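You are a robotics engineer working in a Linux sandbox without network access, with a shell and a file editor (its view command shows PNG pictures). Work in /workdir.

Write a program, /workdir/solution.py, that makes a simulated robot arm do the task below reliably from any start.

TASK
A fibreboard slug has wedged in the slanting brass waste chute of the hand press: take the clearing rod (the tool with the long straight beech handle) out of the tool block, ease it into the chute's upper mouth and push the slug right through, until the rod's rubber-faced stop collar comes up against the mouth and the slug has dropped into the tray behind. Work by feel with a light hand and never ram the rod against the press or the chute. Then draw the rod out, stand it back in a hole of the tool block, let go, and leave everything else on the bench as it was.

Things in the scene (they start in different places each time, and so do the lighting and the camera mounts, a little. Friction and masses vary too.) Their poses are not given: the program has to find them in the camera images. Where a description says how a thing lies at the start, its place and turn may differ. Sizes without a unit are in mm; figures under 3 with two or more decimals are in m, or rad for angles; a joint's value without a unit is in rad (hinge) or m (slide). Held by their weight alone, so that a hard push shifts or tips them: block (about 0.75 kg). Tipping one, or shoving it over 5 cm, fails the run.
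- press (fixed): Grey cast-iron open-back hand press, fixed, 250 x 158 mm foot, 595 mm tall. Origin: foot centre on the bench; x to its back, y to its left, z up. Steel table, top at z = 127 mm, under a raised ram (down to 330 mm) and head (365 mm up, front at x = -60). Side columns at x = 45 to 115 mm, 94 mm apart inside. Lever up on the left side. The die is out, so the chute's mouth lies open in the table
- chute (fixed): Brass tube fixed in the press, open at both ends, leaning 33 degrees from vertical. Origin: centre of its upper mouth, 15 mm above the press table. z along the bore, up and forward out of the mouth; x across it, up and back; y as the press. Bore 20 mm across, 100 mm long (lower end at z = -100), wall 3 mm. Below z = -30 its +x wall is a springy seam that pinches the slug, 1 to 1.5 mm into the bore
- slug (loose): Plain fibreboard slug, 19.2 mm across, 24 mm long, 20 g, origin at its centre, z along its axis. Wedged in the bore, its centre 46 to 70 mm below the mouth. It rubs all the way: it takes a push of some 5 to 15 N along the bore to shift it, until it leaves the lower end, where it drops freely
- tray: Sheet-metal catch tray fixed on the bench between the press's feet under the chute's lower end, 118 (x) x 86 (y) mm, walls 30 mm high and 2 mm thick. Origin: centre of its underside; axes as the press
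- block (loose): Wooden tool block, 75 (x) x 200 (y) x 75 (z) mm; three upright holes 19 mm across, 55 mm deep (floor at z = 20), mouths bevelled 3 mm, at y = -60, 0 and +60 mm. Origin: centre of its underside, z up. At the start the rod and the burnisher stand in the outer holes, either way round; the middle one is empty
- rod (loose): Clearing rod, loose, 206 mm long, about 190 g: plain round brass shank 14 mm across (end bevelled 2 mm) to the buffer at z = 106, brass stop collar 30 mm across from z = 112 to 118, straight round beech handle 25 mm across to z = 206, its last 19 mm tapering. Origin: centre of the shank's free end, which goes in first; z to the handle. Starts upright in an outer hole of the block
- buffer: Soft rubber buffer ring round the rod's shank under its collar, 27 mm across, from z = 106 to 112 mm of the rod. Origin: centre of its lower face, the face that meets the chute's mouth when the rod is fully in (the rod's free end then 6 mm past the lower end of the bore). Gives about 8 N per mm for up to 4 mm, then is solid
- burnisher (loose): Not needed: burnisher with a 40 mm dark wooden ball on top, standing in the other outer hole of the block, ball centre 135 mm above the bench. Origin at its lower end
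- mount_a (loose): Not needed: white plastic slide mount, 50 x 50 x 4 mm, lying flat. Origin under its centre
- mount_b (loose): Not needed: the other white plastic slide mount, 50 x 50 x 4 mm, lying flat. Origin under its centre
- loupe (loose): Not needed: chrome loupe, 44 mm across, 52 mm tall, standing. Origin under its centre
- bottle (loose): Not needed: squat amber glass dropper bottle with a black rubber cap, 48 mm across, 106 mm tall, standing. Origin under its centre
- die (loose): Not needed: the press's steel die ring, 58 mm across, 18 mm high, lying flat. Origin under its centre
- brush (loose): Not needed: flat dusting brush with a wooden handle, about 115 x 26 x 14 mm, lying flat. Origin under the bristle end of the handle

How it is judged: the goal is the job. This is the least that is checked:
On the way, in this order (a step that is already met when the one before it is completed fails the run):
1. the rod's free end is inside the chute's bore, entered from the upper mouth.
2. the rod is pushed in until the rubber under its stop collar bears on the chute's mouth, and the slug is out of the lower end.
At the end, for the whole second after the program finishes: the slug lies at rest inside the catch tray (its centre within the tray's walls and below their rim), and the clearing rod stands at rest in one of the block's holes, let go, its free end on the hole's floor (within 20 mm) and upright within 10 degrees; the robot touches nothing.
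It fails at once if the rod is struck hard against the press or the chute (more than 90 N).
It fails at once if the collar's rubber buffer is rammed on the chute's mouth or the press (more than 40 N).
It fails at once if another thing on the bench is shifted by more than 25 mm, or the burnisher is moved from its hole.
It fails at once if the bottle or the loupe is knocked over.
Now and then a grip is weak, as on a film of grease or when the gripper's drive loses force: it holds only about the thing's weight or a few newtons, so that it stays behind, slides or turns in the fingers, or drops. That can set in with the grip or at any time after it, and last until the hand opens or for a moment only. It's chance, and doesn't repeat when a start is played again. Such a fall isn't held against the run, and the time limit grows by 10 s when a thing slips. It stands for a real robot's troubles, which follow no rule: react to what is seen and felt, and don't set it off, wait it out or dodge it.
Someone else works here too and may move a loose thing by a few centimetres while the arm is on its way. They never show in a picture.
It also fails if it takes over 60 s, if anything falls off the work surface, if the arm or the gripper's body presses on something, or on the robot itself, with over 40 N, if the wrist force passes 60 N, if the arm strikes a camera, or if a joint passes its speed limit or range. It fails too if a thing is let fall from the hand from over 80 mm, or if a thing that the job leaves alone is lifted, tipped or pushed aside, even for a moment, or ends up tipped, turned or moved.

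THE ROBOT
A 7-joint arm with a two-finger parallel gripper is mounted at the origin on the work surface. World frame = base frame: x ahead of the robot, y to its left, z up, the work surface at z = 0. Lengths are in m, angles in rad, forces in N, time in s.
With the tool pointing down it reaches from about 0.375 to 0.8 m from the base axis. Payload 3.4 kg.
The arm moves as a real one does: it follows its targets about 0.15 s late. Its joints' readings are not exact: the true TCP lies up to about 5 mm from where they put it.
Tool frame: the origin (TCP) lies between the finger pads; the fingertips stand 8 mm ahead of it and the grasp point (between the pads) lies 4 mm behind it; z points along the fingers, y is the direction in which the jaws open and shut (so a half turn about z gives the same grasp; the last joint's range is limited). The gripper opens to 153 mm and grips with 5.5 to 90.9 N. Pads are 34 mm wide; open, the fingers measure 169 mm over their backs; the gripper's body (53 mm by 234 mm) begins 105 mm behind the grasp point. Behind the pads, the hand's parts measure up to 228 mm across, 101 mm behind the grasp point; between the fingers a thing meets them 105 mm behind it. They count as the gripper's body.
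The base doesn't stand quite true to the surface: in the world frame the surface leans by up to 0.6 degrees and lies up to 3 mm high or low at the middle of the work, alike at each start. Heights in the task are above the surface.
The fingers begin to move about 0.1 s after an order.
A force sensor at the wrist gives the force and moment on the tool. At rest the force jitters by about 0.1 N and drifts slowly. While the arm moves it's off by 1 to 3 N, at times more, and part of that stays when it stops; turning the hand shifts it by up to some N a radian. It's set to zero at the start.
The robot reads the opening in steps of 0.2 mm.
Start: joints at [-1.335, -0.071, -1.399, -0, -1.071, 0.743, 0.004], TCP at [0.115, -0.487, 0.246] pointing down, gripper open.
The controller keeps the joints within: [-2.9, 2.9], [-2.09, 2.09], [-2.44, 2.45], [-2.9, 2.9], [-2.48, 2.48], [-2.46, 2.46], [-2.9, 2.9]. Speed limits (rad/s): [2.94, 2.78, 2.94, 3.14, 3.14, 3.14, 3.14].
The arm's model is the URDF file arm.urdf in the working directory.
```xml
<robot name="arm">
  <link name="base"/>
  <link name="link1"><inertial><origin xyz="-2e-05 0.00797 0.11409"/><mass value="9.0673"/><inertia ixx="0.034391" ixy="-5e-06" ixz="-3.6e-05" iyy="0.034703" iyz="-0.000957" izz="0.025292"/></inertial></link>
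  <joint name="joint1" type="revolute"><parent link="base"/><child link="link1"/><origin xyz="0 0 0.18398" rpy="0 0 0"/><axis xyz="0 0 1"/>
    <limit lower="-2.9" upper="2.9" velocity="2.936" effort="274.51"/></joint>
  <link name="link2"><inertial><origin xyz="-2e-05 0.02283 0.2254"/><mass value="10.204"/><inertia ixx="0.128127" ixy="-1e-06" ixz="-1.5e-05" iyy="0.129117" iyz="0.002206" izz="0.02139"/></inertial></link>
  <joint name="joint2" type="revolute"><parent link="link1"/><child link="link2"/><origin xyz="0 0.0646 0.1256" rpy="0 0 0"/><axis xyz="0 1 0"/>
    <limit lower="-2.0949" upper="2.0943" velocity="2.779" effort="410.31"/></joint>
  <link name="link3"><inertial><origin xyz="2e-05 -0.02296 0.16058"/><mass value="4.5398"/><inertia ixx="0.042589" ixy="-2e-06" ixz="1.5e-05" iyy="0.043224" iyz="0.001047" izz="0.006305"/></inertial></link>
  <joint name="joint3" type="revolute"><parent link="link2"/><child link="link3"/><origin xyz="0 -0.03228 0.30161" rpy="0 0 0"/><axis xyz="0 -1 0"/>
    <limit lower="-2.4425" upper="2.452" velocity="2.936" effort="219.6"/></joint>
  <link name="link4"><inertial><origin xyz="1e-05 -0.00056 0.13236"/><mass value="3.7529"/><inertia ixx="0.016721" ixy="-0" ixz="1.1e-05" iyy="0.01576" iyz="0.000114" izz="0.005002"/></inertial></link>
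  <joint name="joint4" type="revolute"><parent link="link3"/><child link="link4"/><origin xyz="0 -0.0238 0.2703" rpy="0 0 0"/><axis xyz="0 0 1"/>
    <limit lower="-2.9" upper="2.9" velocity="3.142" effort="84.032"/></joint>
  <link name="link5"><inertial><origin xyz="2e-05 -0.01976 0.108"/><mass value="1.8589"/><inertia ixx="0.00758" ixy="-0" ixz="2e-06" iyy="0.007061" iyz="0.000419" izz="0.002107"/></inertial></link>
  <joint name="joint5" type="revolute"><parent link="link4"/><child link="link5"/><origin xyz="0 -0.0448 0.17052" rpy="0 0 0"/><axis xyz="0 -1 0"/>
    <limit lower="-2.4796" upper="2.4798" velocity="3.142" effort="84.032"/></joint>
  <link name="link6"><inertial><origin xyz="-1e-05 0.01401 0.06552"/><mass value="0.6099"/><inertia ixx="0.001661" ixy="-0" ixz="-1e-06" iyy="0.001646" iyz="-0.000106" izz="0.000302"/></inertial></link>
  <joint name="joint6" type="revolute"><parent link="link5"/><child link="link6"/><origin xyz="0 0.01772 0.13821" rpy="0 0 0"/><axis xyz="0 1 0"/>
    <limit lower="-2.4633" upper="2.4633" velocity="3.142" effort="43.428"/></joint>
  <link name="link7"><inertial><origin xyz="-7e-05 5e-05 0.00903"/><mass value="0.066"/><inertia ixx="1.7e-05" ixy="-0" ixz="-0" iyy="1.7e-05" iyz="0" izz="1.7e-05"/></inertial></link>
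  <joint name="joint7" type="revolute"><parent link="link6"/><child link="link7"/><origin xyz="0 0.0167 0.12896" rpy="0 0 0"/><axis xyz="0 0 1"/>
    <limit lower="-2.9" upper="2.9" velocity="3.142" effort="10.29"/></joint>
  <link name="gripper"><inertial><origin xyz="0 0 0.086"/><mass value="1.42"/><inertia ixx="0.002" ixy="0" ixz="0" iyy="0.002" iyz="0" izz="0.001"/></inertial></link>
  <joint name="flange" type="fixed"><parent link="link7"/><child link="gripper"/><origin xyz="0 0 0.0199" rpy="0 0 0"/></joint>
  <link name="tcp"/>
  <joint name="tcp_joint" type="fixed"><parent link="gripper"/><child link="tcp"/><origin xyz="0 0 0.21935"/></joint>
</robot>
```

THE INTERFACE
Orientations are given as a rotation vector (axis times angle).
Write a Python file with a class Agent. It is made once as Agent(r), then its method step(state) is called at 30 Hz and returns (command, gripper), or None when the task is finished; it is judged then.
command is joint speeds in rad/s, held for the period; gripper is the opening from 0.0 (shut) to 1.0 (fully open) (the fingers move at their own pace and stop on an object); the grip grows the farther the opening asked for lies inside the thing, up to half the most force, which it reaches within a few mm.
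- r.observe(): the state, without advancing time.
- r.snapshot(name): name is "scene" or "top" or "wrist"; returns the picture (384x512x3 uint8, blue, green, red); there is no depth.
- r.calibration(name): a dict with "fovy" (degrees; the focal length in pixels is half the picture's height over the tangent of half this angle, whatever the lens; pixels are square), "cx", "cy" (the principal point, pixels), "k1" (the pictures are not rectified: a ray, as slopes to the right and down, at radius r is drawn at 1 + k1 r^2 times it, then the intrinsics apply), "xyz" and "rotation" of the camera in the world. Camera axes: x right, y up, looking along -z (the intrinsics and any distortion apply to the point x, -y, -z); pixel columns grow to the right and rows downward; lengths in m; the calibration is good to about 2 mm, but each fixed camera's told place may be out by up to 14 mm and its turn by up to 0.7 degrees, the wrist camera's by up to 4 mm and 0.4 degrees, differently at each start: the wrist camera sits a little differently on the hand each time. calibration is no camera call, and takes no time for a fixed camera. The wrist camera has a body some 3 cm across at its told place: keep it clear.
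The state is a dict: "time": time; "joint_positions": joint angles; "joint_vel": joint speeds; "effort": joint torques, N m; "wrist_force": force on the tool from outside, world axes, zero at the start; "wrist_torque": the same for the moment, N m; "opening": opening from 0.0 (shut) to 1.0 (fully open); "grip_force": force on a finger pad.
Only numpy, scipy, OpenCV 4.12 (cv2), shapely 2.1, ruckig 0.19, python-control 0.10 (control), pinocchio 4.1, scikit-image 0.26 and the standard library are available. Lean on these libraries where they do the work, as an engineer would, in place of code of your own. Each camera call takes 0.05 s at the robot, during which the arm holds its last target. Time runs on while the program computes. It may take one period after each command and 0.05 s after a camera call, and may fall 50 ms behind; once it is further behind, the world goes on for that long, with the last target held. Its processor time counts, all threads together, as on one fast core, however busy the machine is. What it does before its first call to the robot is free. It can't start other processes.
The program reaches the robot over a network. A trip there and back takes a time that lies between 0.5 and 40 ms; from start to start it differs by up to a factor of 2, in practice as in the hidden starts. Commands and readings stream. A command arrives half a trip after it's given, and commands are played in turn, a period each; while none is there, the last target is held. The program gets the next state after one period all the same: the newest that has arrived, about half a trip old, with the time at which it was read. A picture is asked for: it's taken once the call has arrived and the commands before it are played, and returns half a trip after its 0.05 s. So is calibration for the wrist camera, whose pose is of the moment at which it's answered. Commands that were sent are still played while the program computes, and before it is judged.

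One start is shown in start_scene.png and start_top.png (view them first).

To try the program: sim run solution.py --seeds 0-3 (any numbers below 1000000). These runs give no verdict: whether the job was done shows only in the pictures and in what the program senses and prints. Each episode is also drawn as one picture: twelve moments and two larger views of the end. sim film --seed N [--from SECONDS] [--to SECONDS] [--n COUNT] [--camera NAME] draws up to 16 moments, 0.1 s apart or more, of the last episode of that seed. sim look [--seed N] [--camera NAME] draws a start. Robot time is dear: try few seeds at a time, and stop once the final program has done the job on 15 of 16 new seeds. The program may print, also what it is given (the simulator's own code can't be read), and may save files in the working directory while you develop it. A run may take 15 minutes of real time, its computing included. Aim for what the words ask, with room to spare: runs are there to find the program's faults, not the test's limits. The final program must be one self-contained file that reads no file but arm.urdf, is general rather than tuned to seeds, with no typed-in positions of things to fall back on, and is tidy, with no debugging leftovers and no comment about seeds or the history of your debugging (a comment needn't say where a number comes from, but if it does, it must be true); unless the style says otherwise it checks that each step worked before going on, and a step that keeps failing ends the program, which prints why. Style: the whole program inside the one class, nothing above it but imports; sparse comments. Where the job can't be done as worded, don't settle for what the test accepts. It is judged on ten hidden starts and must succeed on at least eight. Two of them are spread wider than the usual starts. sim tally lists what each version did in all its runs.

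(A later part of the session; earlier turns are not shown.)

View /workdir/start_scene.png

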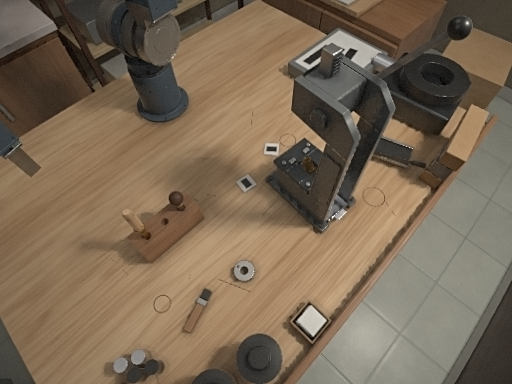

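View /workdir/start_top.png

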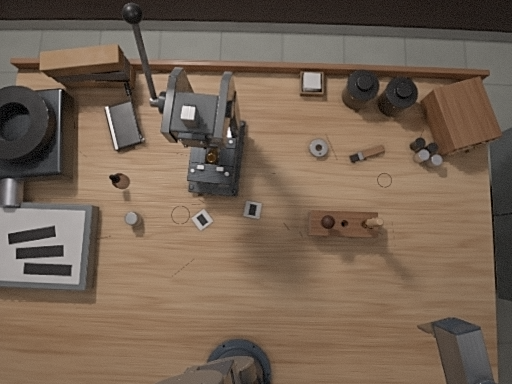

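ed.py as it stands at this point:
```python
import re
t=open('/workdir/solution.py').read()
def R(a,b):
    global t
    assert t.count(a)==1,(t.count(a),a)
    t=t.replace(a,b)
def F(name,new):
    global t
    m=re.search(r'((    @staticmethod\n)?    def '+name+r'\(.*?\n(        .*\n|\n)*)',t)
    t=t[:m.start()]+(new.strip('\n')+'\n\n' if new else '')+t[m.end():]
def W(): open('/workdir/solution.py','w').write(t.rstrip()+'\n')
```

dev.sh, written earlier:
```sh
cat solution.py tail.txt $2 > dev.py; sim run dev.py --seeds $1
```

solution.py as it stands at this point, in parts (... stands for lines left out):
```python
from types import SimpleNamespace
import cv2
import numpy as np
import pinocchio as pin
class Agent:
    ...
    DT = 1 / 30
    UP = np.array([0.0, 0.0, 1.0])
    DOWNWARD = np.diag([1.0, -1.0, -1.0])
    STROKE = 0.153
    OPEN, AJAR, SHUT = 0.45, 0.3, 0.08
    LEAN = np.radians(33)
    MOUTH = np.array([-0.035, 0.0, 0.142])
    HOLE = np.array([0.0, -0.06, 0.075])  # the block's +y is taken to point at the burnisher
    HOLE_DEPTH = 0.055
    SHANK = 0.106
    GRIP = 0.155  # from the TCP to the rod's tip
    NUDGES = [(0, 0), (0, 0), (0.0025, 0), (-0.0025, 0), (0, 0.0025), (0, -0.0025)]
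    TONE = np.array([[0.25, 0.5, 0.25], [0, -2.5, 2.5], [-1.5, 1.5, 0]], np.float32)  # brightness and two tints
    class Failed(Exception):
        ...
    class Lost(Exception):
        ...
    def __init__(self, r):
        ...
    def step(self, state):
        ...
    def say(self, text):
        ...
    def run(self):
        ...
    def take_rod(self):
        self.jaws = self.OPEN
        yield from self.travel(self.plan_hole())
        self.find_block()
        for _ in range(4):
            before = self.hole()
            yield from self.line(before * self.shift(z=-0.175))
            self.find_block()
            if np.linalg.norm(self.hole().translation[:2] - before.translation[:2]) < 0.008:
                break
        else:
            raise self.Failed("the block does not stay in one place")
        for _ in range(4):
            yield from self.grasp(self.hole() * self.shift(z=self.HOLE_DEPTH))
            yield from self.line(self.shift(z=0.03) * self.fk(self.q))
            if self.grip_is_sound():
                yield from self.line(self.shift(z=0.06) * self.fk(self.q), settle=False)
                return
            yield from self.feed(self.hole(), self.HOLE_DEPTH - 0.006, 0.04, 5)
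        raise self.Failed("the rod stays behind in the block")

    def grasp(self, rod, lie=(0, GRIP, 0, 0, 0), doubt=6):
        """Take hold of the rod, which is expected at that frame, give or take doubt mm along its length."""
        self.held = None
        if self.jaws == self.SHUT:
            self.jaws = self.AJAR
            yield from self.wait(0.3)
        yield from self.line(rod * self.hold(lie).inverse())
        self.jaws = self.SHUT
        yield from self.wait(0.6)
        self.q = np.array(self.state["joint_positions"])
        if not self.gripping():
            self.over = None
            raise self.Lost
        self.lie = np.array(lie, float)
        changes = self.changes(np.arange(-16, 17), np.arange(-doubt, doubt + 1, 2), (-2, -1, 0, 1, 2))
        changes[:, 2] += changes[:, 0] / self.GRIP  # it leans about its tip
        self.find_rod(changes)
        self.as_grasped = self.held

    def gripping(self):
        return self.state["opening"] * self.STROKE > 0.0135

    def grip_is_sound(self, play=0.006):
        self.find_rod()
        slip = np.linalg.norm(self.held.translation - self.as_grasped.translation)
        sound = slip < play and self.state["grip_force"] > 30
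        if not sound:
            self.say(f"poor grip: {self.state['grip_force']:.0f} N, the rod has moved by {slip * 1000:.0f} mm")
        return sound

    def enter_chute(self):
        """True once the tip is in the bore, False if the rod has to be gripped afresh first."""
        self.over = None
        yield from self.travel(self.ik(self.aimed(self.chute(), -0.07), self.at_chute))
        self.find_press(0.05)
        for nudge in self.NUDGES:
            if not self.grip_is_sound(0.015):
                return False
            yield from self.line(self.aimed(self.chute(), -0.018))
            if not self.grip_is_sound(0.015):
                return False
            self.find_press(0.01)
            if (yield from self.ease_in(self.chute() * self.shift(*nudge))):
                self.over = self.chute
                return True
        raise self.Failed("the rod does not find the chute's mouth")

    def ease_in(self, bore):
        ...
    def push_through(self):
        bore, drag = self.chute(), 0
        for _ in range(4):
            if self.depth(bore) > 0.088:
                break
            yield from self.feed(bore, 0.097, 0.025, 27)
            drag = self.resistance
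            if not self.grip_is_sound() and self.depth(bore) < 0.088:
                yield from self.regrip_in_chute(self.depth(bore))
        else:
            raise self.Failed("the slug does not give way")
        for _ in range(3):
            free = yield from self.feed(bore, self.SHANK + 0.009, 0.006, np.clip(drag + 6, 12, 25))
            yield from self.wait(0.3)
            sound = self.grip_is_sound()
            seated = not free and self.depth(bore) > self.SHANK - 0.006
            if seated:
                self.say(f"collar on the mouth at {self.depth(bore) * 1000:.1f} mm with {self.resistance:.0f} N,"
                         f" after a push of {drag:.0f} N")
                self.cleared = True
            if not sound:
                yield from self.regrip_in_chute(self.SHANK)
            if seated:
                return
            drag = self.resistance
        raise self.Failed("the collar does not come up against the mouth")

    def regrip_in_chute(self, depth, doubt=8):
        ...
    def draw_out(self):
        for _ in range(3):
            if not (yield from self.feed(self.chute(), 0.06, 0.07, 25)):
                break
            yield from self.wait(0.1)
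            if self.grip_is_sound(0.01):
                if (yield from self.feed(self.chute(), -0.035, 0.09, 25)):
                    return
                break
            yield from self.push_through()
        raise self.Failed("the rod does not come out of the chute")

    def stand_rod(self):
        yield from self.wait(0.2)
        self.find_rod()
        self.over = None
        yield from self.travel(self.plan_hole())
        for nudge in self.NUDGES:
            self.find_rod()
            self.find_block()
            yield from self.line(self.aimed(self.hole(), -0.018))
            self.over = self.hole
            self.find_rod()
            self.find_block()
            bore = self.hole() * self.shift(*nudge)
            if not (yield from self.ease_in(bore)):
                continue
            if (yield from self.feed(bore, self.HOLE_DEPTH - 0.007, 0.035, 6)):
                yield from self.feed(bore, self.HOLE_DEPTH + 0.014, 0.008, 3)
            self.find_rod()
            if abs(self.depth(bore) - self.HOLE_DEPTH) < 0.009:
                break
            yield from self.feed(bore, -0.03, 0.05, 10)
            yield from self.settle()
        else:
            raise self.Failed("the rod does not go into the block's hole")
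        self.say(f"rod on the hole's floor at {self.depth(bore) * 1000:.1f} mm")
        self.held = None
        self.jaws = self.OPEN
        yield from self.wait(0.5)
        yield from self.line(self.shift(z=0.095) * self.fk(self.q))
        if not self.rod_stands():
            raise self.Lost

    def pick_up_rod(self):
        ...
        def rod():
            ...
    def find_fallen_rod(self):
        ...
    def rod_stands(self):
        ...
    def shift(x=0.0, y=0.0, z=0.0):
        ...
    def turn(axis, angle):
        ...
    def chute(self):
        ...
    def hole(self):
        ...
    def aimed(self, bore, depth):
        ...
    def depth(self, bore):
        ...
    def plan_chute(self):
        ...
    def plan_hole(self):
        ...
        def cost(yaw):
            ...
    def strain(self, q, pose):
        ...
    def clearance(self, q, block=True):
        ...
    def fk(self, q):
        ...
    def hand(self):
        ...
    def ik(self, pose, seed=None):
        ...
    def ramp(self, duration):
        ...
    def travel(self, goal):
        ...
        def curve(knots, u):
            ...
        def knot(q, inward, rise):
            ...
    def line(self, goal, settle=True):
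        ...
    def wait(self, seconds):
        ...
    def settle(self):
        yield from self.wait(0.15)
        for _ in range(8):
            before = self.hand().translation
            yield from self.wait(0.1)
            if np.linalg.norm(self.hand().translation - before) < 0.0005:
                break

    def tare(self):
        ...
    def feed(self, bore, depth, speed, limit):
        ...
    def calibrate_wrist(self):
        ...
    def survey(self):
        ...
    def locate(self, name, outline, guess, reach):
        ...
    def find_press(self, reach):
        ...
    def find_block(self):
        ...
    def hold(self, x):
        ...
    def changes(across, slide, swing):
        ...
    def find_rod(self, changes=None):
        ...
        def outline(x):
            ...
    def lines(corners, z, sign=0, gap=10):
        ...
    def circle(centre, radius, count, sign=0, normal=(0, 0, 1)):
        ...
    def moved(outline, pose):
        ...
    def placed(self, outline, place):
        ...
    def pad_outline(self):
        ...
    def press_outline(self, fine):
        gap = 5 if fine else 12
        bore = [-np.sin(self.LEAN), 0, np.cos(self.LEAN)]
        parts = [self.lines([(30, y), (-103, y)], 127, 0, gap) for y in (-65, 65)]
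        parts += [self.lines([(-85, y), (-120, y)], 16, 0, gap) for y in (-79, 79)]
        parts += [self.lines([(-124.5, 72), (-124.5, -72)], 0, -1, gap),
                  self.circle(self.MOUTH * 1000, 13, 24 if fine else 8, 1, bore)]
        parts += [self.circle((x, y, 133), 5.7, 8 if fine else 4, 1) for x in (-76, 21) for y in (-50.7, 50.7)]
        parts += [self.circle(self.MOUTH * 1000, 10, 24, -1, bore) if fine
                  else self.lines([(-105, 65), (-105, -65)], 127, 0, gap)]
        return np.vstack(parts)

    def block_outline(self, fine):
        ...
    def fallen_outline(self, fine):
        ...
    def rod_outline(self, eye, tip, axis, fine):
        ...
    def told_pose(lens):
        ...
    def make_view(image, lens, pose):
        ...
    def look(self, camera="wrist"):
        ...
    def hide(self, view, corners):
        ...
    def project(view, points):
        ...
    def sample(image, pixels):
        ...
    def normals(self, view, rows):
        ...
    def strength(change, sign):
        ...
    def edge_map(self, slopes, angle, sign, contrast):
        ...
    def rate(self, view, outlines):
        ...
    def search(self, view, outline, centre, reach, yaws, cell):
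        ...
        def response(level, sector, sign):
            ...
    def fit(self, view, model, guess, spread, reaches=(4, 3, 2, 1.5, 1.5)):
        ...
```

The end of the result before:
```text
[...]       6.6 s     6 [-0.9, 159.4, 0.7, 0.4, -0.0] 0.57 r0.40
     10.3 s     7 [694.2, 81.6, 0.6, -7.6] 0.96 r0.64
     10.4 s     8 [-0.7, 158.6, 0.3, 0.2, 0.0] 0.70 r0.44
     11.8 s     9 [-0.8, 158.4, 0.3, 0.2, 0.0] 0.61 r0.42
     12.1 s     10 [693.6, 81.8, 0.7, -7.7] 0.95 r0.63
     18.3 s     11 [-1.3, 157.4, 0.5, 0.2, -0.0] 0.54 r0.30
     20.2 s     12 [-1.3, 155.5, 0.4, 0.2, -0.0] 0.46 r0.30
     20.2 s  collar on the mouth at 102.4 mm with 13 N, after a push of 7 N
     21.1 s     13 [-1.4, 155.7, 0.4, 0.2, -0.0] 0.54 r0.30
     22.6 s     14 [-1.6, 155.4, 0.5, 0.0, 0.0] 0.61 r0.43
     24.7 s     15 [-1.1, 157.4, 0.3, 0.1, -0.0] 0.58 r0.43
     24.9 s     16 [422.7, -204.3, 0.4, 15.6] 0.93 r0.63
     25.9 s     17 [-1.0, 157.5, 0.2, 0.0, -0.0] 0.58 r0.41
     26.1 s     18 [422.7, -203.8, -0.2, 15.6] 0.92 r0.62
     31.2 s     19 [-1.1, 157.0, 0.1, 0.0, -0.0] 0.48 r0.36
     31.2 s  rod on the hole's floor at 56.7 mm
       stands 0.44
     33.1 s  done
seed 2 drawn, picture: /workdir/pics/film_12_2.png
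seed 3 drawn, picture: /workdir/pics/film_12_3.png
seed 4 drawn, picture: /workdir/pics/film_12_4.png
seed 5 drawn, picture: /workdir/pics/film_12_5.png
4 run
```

```bash
cd /workdir; sed -i "s/\['cx'\] \* 1e5/['xyz'][0] * 1e8/" tail.txt; python - <<'E'
from ed import *
R("for y in (-65, 65)]","for y in (-64.5, 64.5)]")
R("for y in (-79, 79)]","for y in (-78.4, 78.4)]")
R("(-124.5, 72), (-124.5, -72)","(-124.4, 72), (-124.4, -72)")
R("for x in (-76, 21) for y in (-50.7, 50.7)","for x in (-75.7, 20.6) for y in (-50.3, 50.3)")
F('find_rod','''
    def find_rod(self, changes=None, refine=False):
        """Measure how the rod lies in the fingers. Unless refining, only a clear change is believed."""
        if changes is None:
            changes = self.changes(0, np.arange(-60, 61, 1.5), 0)
            if self.over is None or self.depth(self.over()) < 0.02:
                swung = self.changes(np.arange(-12, 13, 2), np.arange(-30, 55, 3), np.r_[-50:-9:2, 10:51:2])
                changes = np.vstack([self.changes(0, np.arange(-60, 61, 2), np.arange(-9, 10)), swung])
        view = self.look("hand")
        # A bore's mouth looks much like the rod's tip.
        for bore, radius, depth in ((self.chute(), 14, 30), (self.hole(), 11, 0)):
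            rims = np.vstack([self.circle((0, 0, z), radius, 12) for z in (0, depth)])
            self.hide(view, self.moved(rims, self.hand().actInv(bore))[:, :3])
        across, reach, swing, _, _ = (self.lie + changes).T
        axis = np.c_[-np.sin(swing), np.zeros_like(swing), np.cos(swing)]
        tip = np.outer(across, [1, 0, 0]) + reach[:, None] * axis
        end_on = np.linalg.norm(np.cross(axis, view.eye - tip), axis=1) < 0.025
        keep = (reach > 0.12) & (reach < 0.212) & (abs(across) < 0.022) & ~end_on | ~changes.any(1)
        doubt = 2 * abs(changes[:, 0]) + np.tanh(abs(changes[:, 1:3]) / [0.008, 0.07]) @ [0.04, 0.07]
        scores = self.rate(view, self.rod_outline(view.eye, tip[keep], axis[keep], False)) - doubt[keep]

        def outline(x):
            rod = self.hold(x)
            return self.rod_outline(view.eye, rod.translation, rod.rotation[:, 2], True)

        guess = (self.lie + changes[keep][scores.argmax()]) * [1, 1, 1, 0, 0]
        lie, _ = self.fit(view, outline, guess, [0.001, 0.003, 0.008, 0.001, 0.004], (2, 1.5, 1.5))
        if refine or np.linalg.norm(self.hold(lie).translation - self.held.translation) > 0.0045:
            self.lie, self.held = lie, self.hold(lie)
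''')
R("self.find_rod(changes)","self.find_rod(changes, refine=True)")
R('''        self.find_press(0.05)
''','''        self.find_press(0.05)
        self.find_rod(refine=True)
''')
R('''        for nudge in self.NUDGES:
            if not self.grip_is_sound(0.015):
                return False
            yield from self.line(self.aimed(self.chute(), -0.018))
            if not''','''        for nudge in self.NUDGES:
            if not self.grip_is_sound(0.015):
                return False
            yield from self.line(self.aimed(self.chute(), -0.018))
            self.find_rod()
            if not''')
R('''                self.over = self.chute
                return True
''','''                self.over = self.chute
                return True
            self.find_rod()
''')
R('''play=0.006):
        self.find_rod()
''','''play=0.007):
''')
R('''            if self.grip_is_sound():
''','''            self.find_rod()
            if self.grip_is_sound():
''')
R('''            if not self.grip_is_sound() and self.depth(bore) < 0.088:''','''            self.find_rod()
            if self.depth(bore) < 0.088 and not self.grip_is_sound():''')
R('''            sound = self.grip_is_sound()
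            seated = not free and self.depth(bore) > self.SHANK - 0.006''','''            self.find_rod()
            seated = not free and self.depth(bore) > self.SHANK - 0.007''')
R("            if not sound:\n                yield","            if not self.grip_is_sound():\n                yield")
R('''            yield from self.wait(0.1)
            if self.grip''','''            self.find_rod()
            if self.grip''')
R('''                self.over = self.chute
''','''                self.over, self.as_grasped = self.chute, self.held
''')
W()
E
sh dev.sh 2,3,6,7
```

```text
seed 2: ran (33.12 s, 1.18 s of it while the program computed)
  peaks (forces smoothed over 0.04 s; joint_speed as a share of its limit): {'wrist_N': 13.37, 'joint_speed': 0.74}
  printed:
    log 88660
      0.1 s     0 [2.1, -0.8, -1.5] 0.90 r0.00
       search [ 0.623 -0.09   0.    -0.279] 0.55
       search [ 0.422 -0.342  0.     3.281] 0.54
      2.0 s     3 [409.0, -346.6, -0.0, 186.0] 0.66 r0.52
      3.0 s     4 [409.5, -346.6, 0.2, 185.9] 0.67 r0.54
      4.9 s     5 [0.7, 155.5, -0.6, 0.2, -0.0] 0.66 r0.36
      6.0 s     6 [0.6, 155.4, -0.4, 0.3, -0.0] 0.73 r0.35
      9.2 s     7 [614.3, -92.9, 2.2, -14.3] 0.94 r0.64
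      9.3 s     8 [0.5, 155.3, -0.4, -0.0, -0.0] 0.74 r0.45
     10.6 s     9 [0.5, 155.2, -0.3, -0.0, -0.0] 0.69 r0.43
     10.9 s     10 [614.2, -93.0, 1.6, -14.2] 0.92 r0.66
     17.0 s     11 [0.5, 155.1, -0.5, 0.0, -0.0] 0.64 r0.37
     18.8 s     12 [0.4, 153.8, -0.4, 0.2, -0.0] 0.61 r0.34
     18.8 s  collar on the mouth at 104.2 mm with 13 N, after a push of 7 N
     19.6 s     13 [0.6, 155.3, -0.3, 0.3, 0.0] 0.68 r0.35
     21.1 s     14 [0.5, 155.4, -0.1, 0.1, -0.0] 0.71 r0.43
     23.7 s     15 [0.6, 155.7, -0.3, 0.2, -0.1] 0.74 r0.35
     23.9 s     16 [409.0, -346.8, 0.5, 186.0] 0.70 r0.51
     24.9 s     17 [0.6, 155.5, -0.3, 0.2, -0.0] 0.71 r0.37
     25.2 s     18 [409.5, -346.5, 0.4, 185.9] 0.72 r0.51
     29.9 s     19 [0.5, 155.3, -0.4, 0.2, -0.0] 0.66 r0.33
     29.9 s  rod on the hole's floor at 54.8 mm
       stands 0.36
     31.8 s  done
seed 3: ran (33.39 s, 1.3 s of it while the program computed)
  peaks (forces smoothed over 0.04 s; joint_speed as a share of its limit): {'wrist_N': 15.0, 'joint_speed': 0.74}
  printed:
    log 98710
      0.1 s     0 [-0.5, 0.1, -4.0] 0.95 r0.00
       search [0.611 0.009 0.    0.   ] 0.47
       search [ 0.455 -0.219  0.     0.349] 0.6
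      3.1 s     3 [452.0, -212.9, -1.0, 20.8] 0.79 r0.59
      4.2 s     4 [452.1, -212.7, -0.9, 20.9] 0.82 r0.59
      6.0 s     5 [-2.8, 153.4, -0.2, 0.1, 0.0] 0.56 r0.36
      7.0 s     6 [-2.7, 153.5, -0.3, 0.2, -0.0] 0.65 r0.37
      9.9 s     7 [613.0, 17.0, 1.2, 2.5] 0.74 r0.59
     10.0 s     8 [-2.7, 153.1, -0.3, 0.3, -0.0] 0.73 r0.46
     11.3 s     9 [-2.6, 152.6, -1.1, 0.1, 0.0] 0.61 r0.43
     11.6 s     10 [613.0, 17.8, 1.7, 2.5] 0.82 r0.58
     17.8 s     11 [-2.8, 152.8, -0.3, 0.2, -0.0] 0.58 r0.36
     19.6 s     12 [-2.5, 153.3, -0.1, 0.2, -0.0] 0.48 r0.33
     19.6 s  collar on the mouth at 104.2 mm with 15 N, after a push of 8 N
     20.4 s     13 [-2.6, 152.5, -0.3, 0.1, -0.0] 0.55 r0.35
     21.9 s     14 [-2.4, 153.1, -0.3, 0.1, 0.0] 0.74 r0.44
     24.1 s     15 [-2.5, 153.1, -0.4, 0.3, -0.1] 0.67 r0.36
     24.4 s     16 [452.1, -213.1, -0.3, 20.8] 0.81 r0.57
     25.4 s     17 [-2.5, 153.1, -0.4, 0.3, -0.0] 0.63 r0.38
     25.7 s     18 [452.3, -212.9, -0.2, 20.8] 0.79 r0.56
     30.2 s     19 [-2.3, 153.3, -0.4, 0.1, -0.0] 0.66 r0.34
     30.2 s  rod on the hole's floor at 52.9 mm
       stands 0.42
     32.1 s  done
seed 6: ran (53.94 s, 3.23 s of it while the program computed)
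  peaks (forces smoothed over 0.04 s; joint_speed as a share of its limit): {'wrist_N': 12.61, 'joint_speed': 0.74}
  printed:
    log 21380
      0.1 s     0 [0.2, -1.1, -5.1] 0.88 r0.00
       search [ 0.641  0.048  0.    -0.07 ] 0.46
       search [ 0.458 -0.15   0.     0.209] 0.56
      2.9 s     3 [461.1, -148.7, -0.7, 13.2] 0.67 r0.55
      3.9 s     4 [460.9, -148.6, -0.5, 13.3] 0.65 r0.55
      5.7 s     5 [-1.4, 155.2, -1.4, 0.4, -0.0] 0.59 r0.38
      6.8 s     6 [-1.6, 155.0, -1.4, 0.4, -0.0] 0.52 r0.32
      9.5 s     7 [650.7, 47.5, 1.3, -4.4] 0.93 r0.64
      9.6 s     8 [-2.1, 155.2, -1.1, 0.3, -0.0] 0.67 r0.39
     10.9 s     9 [-2.1, 154.8, -0.2, 0.4, 0.0] 0.61 r0.36
     11.1 s     10 [650.2, 48.1, 1.3, -4.3] 0.90 r0.66
     17.3 s     11 [-2.0, 154.2, -1.1, 0.3, -0.0] 0.66 r0.34
     19.0 s     12 [-2.3, 153.0, -1.0, 0.3, -0.0] 0.52 r0.34
     19.0 s  collar on the mouth at 103.9 mm with 12 N, after a push of 6 N
     19.8 s     13 [-2.4, 152.5, -1.0, 0.2, -0.0] 0.61 r0.35
     21.3 s     14 [-2.2, 155.1, -0.9, 0.3, -0.1] 0.68 r0.37
     23.4 s     15 [-2.0, 155.9, -0.1, 0.5, -0.1] 0.65 r0.40
     23.6 s     16 [461.1, -148.8, -0.3, 13.0] 0.68 r0.56
     24.6 s     17 [-2.0, 158.9, 1.8, 0.4, -0.0] 0.67 r0.41
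     24.9 s     18 [460.7, -148.3, -1.4, 13.1] 0.76 r0.53
     27.3 s  the tip met the rim at 3 mm
     28.1 s     19 [-2.2, 162.3, 4.9, -0.1, 0.0] 0.43 r0.39
     28.3 s     20 [460.5, -148.2, -3.0, 13.2] 0.72 r0.55
     29.2 s     21 [-2.3, 162.0, 4.8, 0.5, -0.0] 0.50 r0.41
     29.4 s     22 [461.2, -148.7, -0.5, 13.2] 0.67 r0.54
     31.9 s  the tip met the rim at 7 mm
     32.6 s     23 [-2.4, 161.9, 4.8, 0.4, -0.0] 0.50 r0.40
     32.9 s     24 [460.7, -148.1, -3.5, 13.2] 0.73 r0.56
     33.5 s     25 [-2.4, 161.9, 4.8, 0.5, -0.1] 0.50 r0.42
     33.7 s     26 [461.3, -148.7, -0.1, 13.2] 0.67 r0.56
     36.4 s     27 [-2.5, 161.7, 4.8, 0.4, -0.0] 0.47 r0.38
     37.7 s     28 [-2.4, 161.9, 4.8, 0.5, -0.0] 0.48 r0.42
     37.9 s     29 [461.2, -148.9, -0.0, 13.2] 0.73 r0.55
     38.8 s     30 [-2.3, 162.0, 4.9, 0.5, -0.0] 0.49 r0.42
     39.0 s     31 [461.2, -148.7, -0.4, 13.1] 0.70 r0.56
     41.7 s  the tip met the rim at 7 mm
     42.5 s     32 [-2.4, 161.9, 4.8, 0.3, -0.0] 0.49 r0.38
     42.8 s     33 [460.8, -148.1, -3.1, 13.2] 0.76 r0.55
     43.4 s     34 [-2.4, 161.9, 4.8, 0.3, -0.0] 0.49 r0.43
     43.6 s     35 [461.2, -148.6, -0.1, 13.1] 0.70 r0.55
     46.1 s     36 [-2.5, 161.8, 4.9, 0.5, -0.0] 0.52 r0.36
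     47.5 s     37 [-2.3, 162.1, 4.9, 0.6, -0.0] 0.46 r0.42
     47.8 s     38 [461.3, -148.8, -0.3, 13.2] 0.70 r0.55
     48.5 s     39 [-2.4, 161.9, 4.8, 0.4, 0.0] 0.45 r0.42
     48.7 s     40 [461.2, -148.8, 0.1, 13.2] 0.66 r0.56
     51.3 s     41 [-2.1, 164.0, 6.5, 0.7, -0.0] 0.54 r0.40
     52.6 s  stopped: the rod does not go into the block's hole
seed 7: ran (34.6 s, 2.48 s of it while the program computed)
  peaks (forces smoothed over 0.04 s; joint_speed as a share of its limit): {'wrist_N': 14.51, 'joint_speed': 0.75}
  printed:
    log 28724
      0.1 s     0 [-0.5, 0.8, -3.1] 0.83 r0.00
       search [ 0.656  0.099  0.    -0.14 ] 0.51
       search [ 0.518 -0.378  0.     0.07 ] 0.58
      2.6 s     3 [514.0, -380.2, -0.7, 2.7] 0.79 r0.58
      3.6 s     4 [514.0, -379.8, -1.0, 2.7] 0.71 r0.59
      5.5 s     5 [-2.0, 156.7, 0.3, 0.2, -0.0] 0.51 r0.36
      6.5 s     6 [-2.2, 156.4, 0.3, -0.0, 0.0] 0.58 r0.38
     10.1 s     7 [667.5, 95.0, 1.1, -9.5] 0.85 r0.59
     10.1 s     8 [-2.0, 161.1, 3.2, 0.6, 0.0] 0.66 r0.54
     11.5 s     9 [-1.8, 161.3, 3.2, 0.5, 0.1] 0.54 r0.48
     11.8 s     10 [667.1, 95.8, 1.8, -9.1] 0.87 r0.63
     13.7 s  the tip met the rim at 1 mm
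     14.5 s     11 [-1.8, 161.6, 3.1, 0.5, 0.1] 0.60 r0.48
     15.3 s     12 [-1.9, 161.2, 3.1, 0.4, 0.1] 0.56 r0.48
     15.5 s     13 [667.3, 95.6, 1.5, -9.3] 0.87 r0.63
     17.3 s  the tip met the rim at 1 mm
     18.2 s     14 [-2.0, 161.0, 3.2, 0.6, 0.1] 0.63 r0.48
     19.0 s     15 [-1.9, 161.1, 3.2, 0.4, 0.1] 0.59 r0.49
     19.2 s     16 [667.2, 95.7, 1.8, -9.3] 0.89 r0.63
     21.0 s  the tip met the rim at 1 mm
     21.9 s     17 [-2.0, 161.0, 3.3, 0.6, 0.1] 0.60 r0.47
     22.8 s     18 [-1.9, 161.0, 3.2, 0.6, 0.1] 0.61 r0.48
     23.1 s     19 [667.3, 95.6, 1.6, -9.3] 0.89 r0.63
     25.0 s  the tip met the rim at 1 mm
     25.8 s     20 [-1.8, 161.3, 3.1, 0.5, 0.0] 0.54 r0.47
     26.6 s     21 [-1.8, 161.4, 3.1, 0.3, 0.1] 0.57 r0.48
     26.8 s     22 [667.5, 95.5, 1.3, -9.3] 0.88 r0.63
     28.6 s  the tip met the rim at 0 mm
     29.5 s     23 [-1.9, 161.1, 3.2, 0.5, 0.1] 0.62 r0.48
     30.3 s     24 [-2.0, 161.0, 3.1, 0.3, 0.1] 0.56 r0.48
     30.5 s     25 [667.6, 95.5, 1.3, -9.3] 0.86 r0.63
     32.3 s  the tip met the rim at 0 mm
     33.1 s     26 [-1.9, 161.2, 3.2, 0.6, 0.0] 0.65 r0.47
     33.1 s  stopped: the rod does not find the chute's mouth
seed 2 drawn, picture: /workdir/pics/film_16_2.png
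seed 3 drawn, picture: /workdir/pics/film_16_3.png
seed 6 drawn, picture: /workdir/pics/film_16_6.png
seed 7 drawn, picture: /workdir/pics/film_16_7.png
4 run
```

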